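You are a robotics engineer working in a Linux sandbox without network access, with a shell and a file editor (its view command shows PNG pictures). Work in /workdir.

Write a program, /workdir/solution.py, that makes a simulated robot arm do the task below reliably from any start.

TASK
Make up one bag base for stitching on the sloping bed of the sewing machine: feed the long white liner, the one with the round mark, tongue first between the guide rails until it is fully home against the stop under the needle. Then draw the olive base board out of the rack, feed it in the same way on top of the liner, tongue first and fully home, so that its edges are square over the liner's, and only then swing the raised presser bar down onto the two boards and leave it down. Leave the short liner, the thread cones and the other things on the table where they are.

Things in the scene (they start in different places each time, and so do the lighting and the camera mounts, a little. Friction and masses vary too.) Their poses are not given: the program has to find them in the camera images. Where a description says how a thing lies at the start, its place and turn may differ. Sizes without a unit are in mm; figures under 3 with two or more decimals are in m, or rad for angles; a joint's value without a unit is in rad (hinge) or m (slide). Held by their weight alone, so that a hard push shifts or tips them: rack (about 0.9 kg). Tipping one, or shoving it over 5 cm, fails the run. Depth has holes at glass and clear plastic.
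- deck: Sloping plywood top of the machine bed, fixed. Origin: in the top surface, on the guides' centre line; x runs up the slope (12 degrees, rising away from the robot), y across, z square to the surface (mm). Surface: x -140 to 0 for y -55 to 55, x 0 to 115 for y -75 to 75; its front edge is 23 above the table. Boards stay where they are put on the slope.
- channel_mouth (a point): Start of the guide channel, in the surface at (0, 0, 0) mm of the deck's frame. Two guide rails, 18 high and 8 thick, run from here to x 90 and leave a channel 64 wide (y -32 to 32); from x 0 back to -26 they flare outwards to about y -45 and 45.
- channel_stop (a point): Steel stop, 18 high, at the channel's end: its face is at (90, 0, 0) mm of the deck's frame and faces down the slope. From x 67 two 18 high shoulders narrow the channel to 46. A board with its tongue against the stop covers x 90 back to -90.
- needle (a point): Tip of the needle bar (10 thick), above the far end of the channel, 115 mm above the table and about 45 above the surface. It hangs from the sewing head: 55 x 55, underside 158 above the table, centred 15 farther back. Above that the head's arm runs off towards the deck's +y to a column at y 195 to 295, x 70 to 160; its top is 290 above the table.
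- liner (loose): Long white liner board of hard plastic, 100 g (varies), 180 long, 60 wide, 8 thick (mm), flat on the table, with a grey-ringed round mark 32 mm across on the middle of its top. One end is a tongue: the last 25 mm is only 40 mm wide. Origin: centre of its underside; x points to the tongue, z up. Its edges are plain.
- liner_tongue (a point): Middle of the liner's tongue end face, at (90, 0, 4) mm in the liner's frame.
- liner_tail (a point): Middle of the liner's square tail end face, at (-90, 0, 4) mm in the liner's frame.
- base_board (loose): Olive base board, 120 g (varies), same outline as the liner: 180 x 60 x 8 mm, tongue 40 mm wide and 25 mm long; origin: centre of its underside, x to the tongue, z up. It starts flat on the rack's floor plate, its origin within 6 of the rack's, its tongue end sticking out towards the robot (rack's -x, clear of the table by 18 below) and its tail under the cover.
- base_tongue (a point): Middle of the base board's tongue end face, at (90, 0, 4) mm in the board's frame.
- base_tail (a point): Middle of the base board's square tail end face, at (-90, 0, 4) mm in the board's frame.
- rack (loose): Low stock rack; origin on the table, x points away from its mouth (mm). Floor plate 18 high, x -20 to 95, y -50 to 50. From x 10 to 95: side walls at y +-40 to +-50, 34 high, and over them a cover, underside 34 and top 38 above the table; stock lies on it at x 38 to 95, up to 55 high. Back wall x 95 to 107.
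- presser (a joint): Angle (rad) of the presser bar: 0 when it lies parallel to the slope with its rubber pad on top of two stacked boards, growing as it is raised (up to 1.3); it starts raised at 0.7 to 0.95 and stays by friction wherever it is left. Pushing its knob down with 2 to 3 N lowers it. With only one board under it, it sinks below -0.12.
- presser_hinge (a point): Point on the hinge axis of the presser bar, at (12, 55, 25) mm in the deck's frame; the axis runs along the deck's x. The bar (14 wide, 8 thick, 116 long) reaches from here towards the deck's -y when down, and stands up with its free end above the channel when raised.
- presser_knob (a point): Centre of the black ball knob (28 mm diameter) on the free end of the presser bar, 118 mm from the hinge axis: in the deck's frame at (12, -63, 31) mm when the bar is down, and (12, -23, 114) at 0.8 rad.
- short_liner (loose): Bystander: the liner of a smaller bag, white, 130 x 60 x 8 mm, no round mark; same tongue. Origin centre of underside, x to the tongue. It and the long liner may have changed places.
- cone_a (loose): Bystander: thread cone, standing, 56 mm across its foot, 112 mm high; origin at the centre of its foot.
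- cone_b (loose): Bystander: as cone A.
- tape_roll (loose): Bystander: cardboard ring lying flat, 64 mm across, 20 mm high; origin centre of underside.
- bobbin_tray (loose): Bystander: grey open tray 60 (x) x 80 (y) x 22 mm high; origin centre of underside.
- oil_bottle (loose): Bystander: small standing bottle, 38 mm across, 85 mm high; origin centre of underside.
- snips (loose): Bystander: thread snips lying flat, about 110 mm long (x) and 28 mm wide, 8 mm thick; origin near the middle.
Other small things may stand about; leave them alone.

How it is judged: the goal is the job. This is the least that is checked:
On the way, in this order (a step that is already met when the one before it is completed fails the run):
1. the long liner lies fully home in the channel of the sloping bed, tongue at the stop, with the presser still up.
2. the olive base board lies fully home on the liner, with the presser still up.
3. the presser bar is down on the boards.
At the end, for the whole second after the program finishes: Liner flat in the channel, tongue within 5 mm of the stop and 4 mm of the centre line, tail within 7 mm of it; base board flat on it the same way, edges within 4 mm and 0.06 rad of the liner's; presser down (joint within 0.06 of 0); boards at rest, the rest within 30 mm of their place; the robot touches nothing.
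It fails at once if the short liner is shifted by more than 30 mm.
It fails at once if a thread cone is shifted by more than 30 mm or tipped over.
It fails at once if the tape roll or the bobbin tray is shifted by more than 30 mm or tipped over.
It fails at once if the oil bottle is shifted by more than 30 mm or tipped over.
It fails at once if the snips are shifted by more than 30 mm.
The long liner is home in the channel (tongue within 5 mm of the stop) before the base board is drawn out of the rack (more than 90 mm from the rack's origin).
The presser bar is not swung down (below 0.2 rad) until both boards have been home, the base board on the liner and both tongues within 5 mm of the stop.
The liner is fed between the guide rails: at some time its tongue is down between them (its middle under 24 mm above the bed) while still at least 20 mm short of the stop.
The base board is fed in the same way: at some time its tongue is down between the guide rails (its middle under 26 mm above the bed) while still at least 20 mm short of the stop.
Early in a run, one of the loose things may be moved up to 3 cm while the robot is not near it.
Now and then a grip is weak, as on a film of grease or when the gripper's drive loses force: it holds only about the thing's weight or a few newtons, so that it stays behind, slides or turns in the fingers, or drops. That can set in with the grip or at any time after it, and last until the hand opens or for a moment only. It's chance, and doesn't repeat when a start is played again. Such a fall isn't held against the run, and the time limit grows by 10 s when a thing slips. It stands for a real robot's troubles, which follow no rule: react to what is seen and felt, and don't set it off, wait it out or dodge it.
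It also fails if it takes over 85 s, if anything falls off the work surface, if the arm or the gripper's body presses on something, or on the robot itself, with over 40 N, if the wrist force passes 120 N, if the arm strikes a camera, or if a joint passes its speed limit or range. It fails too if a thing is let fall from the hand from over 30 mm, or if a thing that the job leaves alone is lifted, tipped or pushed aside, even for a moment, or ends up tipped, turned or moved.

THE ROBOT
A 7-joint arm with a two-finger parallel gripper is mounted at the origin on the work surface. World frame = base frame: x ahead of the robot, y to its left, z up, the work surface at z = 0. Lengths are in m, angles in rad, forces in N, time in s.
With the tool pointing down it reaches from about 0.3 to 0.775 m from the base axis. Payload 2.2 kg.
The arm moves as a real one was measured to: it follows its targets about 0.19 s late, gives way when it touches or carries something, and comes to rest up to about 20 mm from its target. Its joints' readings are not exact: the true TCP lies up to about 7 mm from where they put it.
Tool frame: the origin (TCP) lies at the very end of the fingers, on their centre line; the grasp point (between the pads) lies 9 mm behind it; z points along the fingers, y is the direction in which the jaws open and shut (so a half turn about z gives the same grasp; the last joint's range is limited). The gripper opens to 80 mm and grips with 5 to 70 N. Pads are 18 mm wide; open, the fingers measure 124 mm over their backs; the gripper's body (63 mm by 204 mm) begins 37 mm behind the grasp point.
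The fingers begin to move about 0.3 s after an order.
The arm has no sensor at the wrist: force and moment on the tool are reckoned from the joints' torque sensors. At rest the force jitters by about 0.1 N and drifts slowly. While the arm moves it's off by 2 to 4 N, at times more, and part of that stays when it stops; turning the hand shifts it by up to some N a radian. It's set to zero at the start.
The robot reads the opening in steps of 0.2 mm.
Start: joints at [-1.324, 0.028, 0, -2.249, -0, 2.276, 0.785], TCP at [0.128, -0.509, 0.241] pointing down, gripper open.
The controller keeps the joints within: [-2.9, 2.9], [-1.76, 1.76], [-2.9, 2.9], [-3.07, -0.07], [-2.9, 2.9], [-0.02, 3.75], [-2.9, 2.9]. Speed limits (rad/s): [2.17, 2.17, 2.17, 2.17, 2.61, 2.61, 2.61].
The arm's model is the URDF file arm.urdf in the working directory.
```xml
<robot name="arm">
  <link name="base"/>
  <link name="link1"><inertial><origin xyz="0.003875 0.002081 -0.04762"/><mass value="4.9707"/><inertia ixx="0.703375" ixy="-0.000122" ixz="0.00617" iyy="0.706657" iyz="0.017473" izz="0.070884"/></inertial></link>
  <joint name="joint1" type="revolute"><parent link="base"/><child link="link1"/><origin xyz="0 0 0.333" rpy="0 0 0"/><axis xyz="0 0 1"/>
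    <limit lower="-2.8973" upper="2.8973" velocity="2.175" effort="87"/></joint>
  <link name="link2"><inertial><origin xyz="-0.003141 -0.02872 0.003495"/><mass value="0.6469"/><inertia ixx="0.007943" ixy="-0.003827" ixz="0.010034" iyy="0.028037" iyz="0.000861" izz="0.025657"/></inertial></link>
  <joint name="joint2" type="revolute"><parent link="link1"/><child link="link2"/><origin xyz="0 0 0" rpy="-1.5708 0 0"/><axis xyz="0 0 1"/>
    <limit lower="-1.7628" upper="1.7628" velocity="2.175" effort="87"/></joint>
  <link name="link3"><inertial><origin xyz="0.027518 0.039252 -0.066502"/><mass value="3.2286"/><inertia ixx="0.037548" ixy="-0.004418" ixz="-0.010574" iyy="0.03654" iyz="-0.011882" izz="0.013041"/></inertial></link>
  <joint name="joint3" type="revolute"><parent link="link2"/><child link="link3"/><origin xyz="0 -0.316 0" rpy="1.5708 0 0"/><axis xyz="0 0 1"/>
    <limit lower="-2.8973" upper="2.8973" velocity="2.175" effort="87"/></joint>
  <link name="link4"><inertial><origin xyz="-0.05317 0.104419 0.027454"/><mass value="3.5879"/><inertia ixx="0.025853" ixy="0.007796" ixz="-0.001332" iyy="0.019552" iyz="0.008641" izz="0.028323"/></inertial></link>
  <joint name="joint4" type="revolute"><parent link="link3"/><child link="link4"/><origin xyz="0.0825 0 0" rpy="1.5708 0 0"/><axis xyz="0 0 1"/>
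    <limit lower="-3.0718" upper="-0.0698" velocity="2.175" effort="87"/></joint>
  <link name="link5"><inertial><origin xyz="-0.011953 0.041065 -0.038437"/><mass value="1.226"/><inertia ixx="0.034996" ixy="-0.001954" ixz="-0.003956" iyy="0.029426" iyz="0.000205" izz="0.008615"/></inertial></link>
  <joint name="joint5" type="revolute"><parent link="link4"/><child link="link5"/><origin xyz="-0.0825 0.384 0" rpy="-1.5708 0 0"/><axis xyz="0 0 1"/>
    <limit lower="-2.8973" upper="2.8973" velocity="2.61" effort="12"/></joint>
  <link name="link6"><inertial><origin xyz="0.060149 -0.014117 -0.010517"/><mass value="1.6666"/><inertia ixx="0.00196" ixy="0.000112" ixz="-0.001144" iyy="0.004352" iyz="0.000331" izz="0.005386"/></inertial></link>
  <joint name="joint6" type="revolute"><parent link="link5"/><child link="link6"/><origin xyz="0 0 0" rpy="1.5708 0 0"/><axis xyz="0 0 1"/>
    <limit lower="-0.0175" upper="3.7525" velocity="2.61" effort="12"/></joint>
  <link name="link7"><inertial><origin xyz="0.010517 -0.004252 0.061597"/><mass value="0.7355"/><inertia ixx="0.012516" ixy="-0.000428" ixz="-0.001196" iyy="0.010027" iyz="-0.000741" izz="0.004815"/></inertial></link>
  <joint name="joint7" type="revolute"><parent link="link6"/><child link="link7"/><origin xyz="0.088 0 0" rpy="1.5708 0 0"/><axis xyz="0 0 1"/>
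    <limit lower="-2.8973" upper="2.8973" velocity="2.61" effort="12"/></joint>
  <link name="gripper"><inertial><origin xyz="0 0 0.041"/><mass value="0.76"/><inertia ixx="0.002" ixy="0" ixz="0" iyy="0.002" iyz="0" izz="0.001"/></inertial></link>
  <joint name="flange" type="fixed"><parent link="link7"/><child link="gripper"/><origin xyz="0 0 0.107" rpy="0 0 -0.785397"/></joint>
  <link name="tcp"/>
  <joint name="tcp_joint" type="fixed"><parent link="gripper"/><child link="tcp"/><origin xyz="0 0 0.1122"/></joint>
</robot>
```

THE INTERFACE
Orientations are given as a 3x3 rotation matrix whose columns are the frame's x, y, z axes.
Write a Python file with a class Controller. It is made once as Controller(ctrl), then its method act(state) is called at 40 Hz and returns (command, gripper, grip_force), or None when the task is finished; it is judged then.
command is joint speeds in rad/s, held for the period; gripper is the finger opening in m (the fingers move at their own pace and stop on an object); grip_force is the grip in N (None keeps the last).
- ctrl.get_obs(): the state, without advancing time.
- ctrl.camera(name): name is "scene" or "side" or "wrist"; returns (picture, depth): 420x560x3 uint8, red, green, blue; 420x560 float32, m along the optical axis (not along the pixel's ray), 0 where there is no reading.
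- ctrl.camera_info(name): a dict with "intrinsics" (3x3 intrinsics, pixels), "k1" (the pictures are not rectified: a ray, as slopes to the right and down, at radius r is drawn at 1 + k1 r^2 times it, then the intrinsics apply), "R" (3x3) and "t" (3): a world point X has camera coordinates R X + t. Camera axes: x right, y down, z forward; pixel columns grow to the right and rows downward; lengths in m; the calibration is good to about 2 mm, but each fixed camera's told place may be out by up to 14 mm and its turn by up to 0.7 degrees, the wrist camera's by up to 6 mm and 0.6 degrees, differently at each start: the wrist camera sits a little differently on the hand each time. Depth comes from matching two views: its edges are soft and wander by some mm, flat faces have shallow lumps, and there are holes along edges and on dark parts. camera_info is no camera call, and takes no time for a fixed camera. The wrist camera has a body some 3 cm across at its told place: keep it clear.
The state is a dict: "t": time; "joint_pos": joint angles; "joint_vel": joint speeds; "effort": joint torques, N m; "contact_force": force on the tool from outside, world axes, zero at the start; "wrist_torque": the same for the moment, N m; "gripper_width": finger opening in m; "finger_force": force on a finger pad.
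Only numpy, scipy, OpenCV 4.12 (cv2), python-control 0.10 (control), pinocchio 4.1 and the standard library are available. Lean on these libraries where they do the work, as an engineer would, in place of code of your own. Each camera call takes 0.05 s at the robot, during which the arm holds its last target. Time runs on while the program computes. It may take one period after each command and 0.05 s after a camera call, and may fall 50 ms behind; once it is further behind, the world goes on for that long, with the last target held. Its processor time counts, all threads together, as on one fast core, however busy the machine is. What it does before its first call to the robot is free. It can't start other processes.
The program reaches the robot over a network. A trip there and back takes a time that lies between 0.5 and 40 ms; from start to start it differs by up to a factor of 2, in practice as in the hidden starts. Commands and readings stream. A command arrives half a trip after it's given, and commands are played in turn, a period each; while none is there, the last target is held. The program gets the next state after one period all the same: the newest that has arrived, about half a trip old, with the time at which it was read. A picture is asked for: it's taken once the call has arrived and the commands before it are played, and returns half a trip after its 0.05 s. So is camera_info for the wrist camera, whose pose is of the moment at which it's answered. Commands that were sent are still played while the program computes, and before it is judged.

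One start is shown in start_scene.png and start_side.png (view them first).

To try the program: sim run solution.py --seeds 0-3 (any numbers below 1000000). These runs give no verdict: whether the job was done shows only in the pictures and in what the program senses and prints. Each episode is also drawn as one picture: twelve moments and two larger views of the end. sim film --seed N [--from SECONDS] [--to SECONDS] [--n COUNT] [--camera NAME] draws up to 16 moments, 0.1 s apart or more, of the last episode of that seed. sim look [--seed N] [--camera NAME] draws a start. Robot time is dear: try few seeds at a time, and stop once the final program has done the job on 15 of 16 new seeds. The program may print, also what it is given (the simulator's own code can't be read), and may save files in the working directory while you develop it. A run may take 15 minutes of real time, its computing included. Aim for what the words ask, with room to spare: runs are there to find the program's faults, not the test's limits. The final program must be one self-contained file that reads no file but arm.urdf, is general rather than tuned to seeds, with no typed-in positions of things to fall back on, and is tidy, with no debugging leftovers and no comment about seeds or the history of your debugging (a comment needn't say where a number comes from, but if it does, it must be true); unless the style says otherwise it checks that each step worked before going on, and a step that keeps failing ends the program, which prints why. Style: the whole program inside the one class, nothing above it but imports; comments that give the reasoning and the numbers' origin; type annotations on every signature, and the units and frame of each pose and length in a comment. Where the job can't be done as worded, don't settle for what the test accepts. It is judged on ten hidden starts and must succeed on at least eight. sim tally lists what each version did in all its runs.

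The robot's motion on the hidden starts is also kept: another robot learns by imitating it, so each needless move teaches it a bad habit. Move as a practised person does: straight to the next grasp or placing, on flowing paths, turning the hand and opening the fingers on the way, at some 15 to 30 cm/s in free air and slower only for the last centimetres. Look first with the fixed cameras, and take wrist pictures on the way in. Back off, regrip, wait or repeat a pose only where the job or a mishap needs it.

View /workdir/start_scene.png

View /workdir/start_side.png

```bash
cd /workdir; ls -la; sim --help; sim run --help; sim look --help; sim film --help; nproc; python3 -c "import matplotlib; print(matplotlib.__version__)"; python3 --version
```

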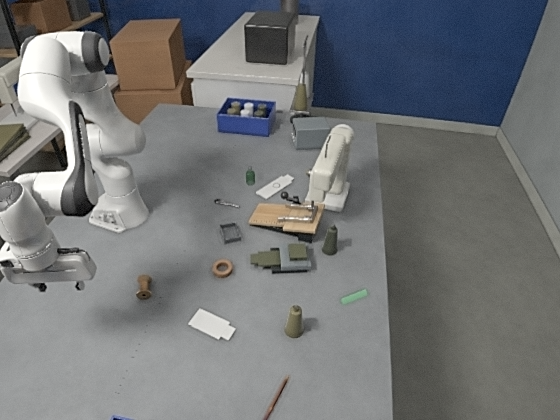

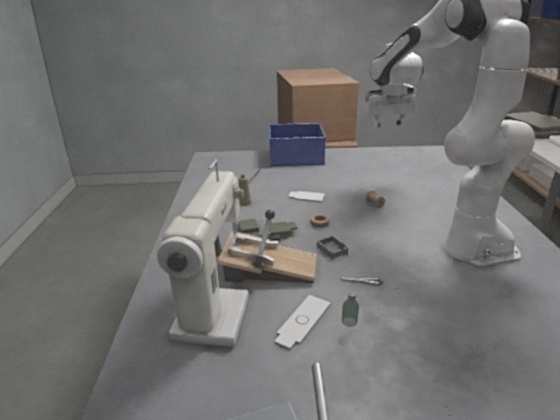

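```text
total 620
drwxr-xr-x  3 agent agent   4096 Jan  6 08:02 .
drwxr-xr-x 23 root  root    4096 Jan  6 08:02 ..
-rw-r--r--  1 agent agent   3571 Jan  1  1970 arm.urdf
drwxr-xr-x  2 agent agent   4096 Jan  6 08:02 pics
-rw-r--r--  1 agent agent 322525 Jan  1  1970 start_scene.png
-rw-r--r--  1 agent agent 292438 Jan  1  1970 start_side.png
usage: sim [-h] {run,look,film,tally} ...

positional arguments:
  {run,look,film,tally}

options:
  -h, --help            show this help message and exit
usage: sim run [-h] [--seeds SEEDS] [--film] program

positional arguments:
  program

options:
  -h, --help     show this help message and exit
  --seeds SEEDS
  --film
usage: sim look [-h] [--seed SEED] [--camera CAMERA]

options:
  -h, --help       show this help message and exit
  --seed SEED
  --camera CAMERA
usage: sim film [-h] [--seed SEED] [--from START] [--to STOP] [--n N]
                [--camera CAMERA]

options:
  -h, --help       show this help message and exit
  --seed SEED
  --from START
  --to STOP
  --n N
  --camera CAMERA
4
3.11.2
Python 3.13.15
```

```bash
cd /workdir; for s in 0 1 2 3 4 5; do sim look --seed $s; done; sim look --seed 0 --camera wrist; ls pics; sim tally
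```

```text
picture: /workdir/pics/look_1.png
picture: /workdir/pics/look_2.png
picture: /workdir/pics/look_3.png
picture: /workdir/pics/look_4.png
picture: /workdir/pics/look_5.png
picture: /workdir/pics/look_6.png
picture: /workdir/pics/look_7.png
look_1.png
look_2.png
look_3.png
look_4.png
look_5.png
look_6.png
look_7.png
no runs yet
```

```bash
cd /workdir; python3 -c "
import cv2,numpy as np
ims=[cv2.imread(f'pics/look_{i}.png') for i in range(1,8)]
print([i.shape for i in ims])
cv2.imwrite('m.png',np.vstack([np.hstack(ims[0:3]),np.hstack(ims[3:6])]))
"
```

View /workdir/m.png

View /workdir/pics/look_7.png

```text
[(420, 560, 3), (420, 560, 3), (420, 560, 3), (420, 560, 3), (420, 560, 3), (420, 560, 3), (420, 560, 3)]
```

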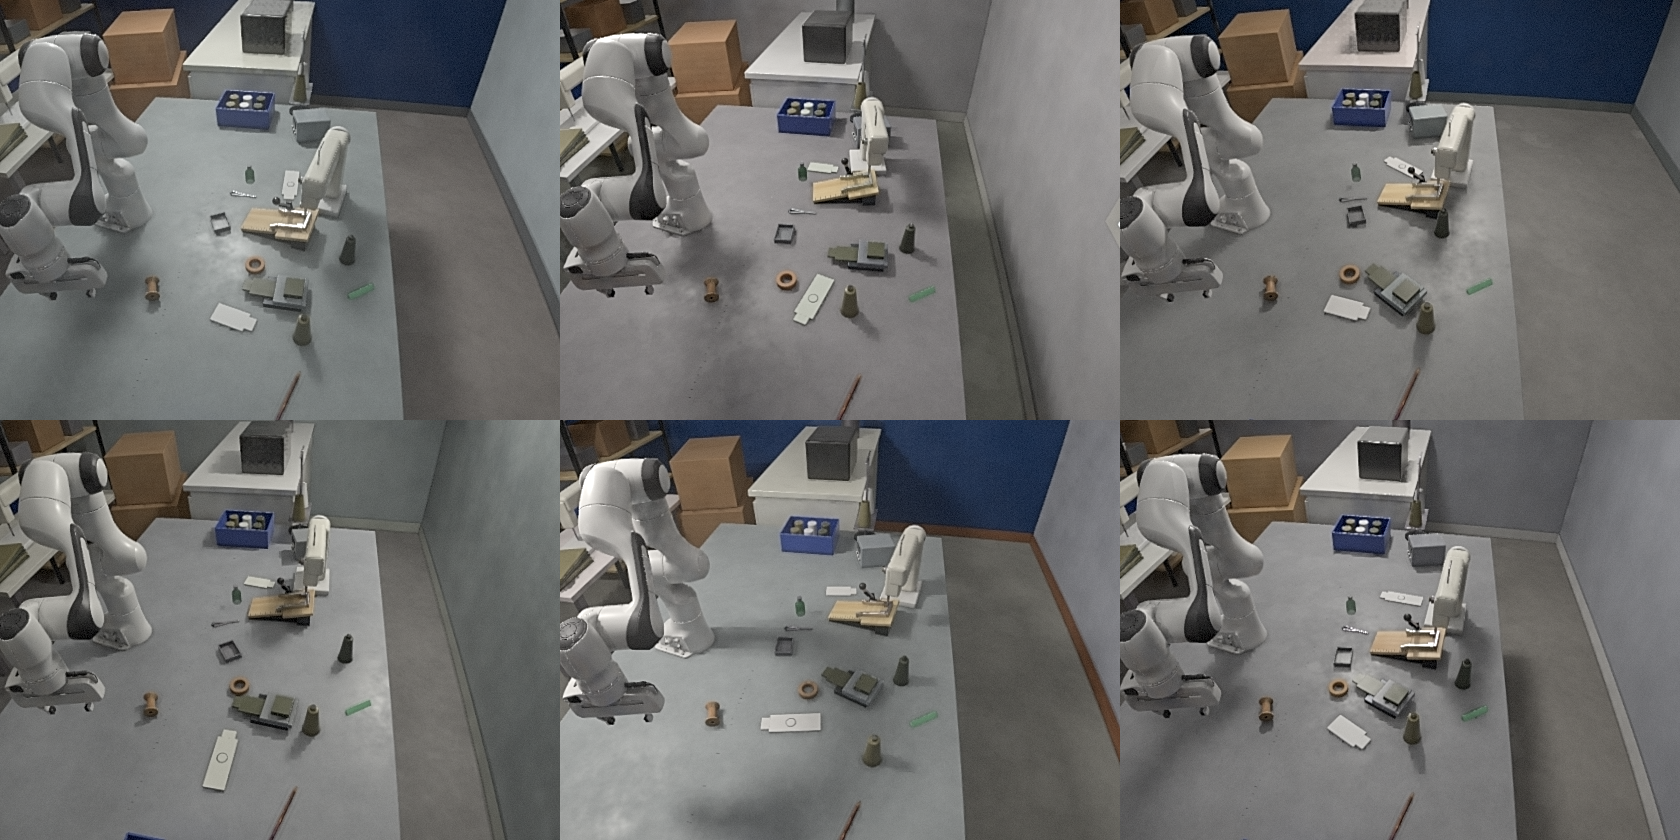

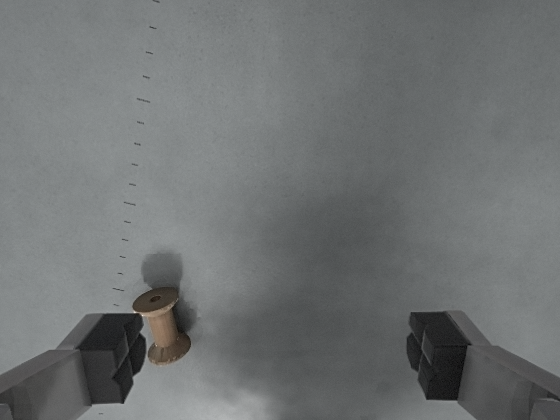

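```bash
cd /workdir; mkdir -p data dev; cat > dev/dump.py <<'E'
import pickle, os, time
class Controller:
    def __init__(self, ctrl):
        self.c=ctrl
    def act(self, s):
        d={'s':s}
        for n in ('scene','side','wrist'):
            d[n]=(*self.c.camera(n), self.c.camera_info(n))
            print(n, self.c.get_obs()['t'])
        k=len([f for f in os.listdir('/workdir/data') if f.startswith('start')])
        pickle.dump(d,open(f'/workdir/data/start{k}.pkl','wb'))
        if k==0: print(s, [d[n][2] for n in ('scene','side','wrist')])
        return None
E
time sim run dev/dump.py --seeds 0-0; ls data pics
```

```text
seed 0: ran (1.52 s)
  peaks (forces smoothed over 0.04 s; joint_speed as a share of its limit): {'wrist_N': 0.06, 'joint_speed': 0.0}
  printed:
    scene 0.0583
    side 0.125
    wrist 0.2167
    {'t': 0.0, 'joint_pos': array([-1.32410400e+00,  3.21518361e-02,  1.07413987e-04, -2.24822312e+00,
           -1.54509721e-07,  2.27643220e+00,  7.85407399e-01]), 'joint_vel': array([-8.79693587e-04, -3.45673659e-04, -7.13670042e-04,  1.01564647e-04,
            6.72572541e-04,  1.43182463e-03, -3.84901135e-05]), 'effort': array([-4.55148491e-02, -2.98759362e+01,  4.73943138e-02,  2.12154692e+01,
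            4.70676443e-01,  2.39001067e+00, -5.68888119e-03]), 'contact_force': array([0., 0., 0.]), 'wrist_torque': array([-0.00336125, -0.00217418, -0.00505585]), 'finger_force': 0.0, 'gripper_width': 0.080507} [{'intrinsics': array([[373.10077717,   0.        , 278.56251679],
           [  0.        , 373.10077717, 208.15764733],
           [  0.        ,   0.        ,   1.        ]]), 'k1': -0.09696140460802176, 'R': array([[ 0.99096381,  0.13406852, -0.00404478],
           [ 0.08801597, -0.67273114, -0.73463324],
           [-0.10121224,  0.72763895, -0.67845239]]), 't': array([-0.55064184,  0.04529463,  1.41202957])}, {'intrinsics': array([[416.56650581,   0.        , 280.95094673],
           [  0.        , 416.56650581, 217.18505289],
           [  0.        ,   0.        ,   1.        ]]), 'k1': -0.07972336736229661, 'R': array([[-0.99972166,  0.00247866,  0.02346171],
           [-0.01940456,  0.47923359, -0.87747286],
           [-0.0134186 , -0.8776839 , -0.47905211]]), 't': array([0.56839287, 0.11619432, 1.19840041])}, {'intrinsics': array([[350.65213271,   0.        , 282.81055233],
           [  0.        , 350.65213271, 205.27627537],
           [  0.        ,   0.        ,   1.        ]]), 'k1': 0.012065099101960103, 'R': array([[-9.69728619e-01, -2.44185187e-01,  1.72676455e-05],
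           [-2.31791856e-01,  9.20533428e-01,  3.14468986e-01],
           [-7.68045635e-02,  3.04945573e-01, -9.49267748e-01]]), 't': array([-0.00428354,  0.45639673,  0.50012791])}]
1 run
data:
start0.pkl

pics:
look_1.png
look_2.png
look_3.png
look_4.png
look_5.png
look_6.png
look_7.png

real	0m8.312s
user	0m0.070s
sys	0m0.008s
```

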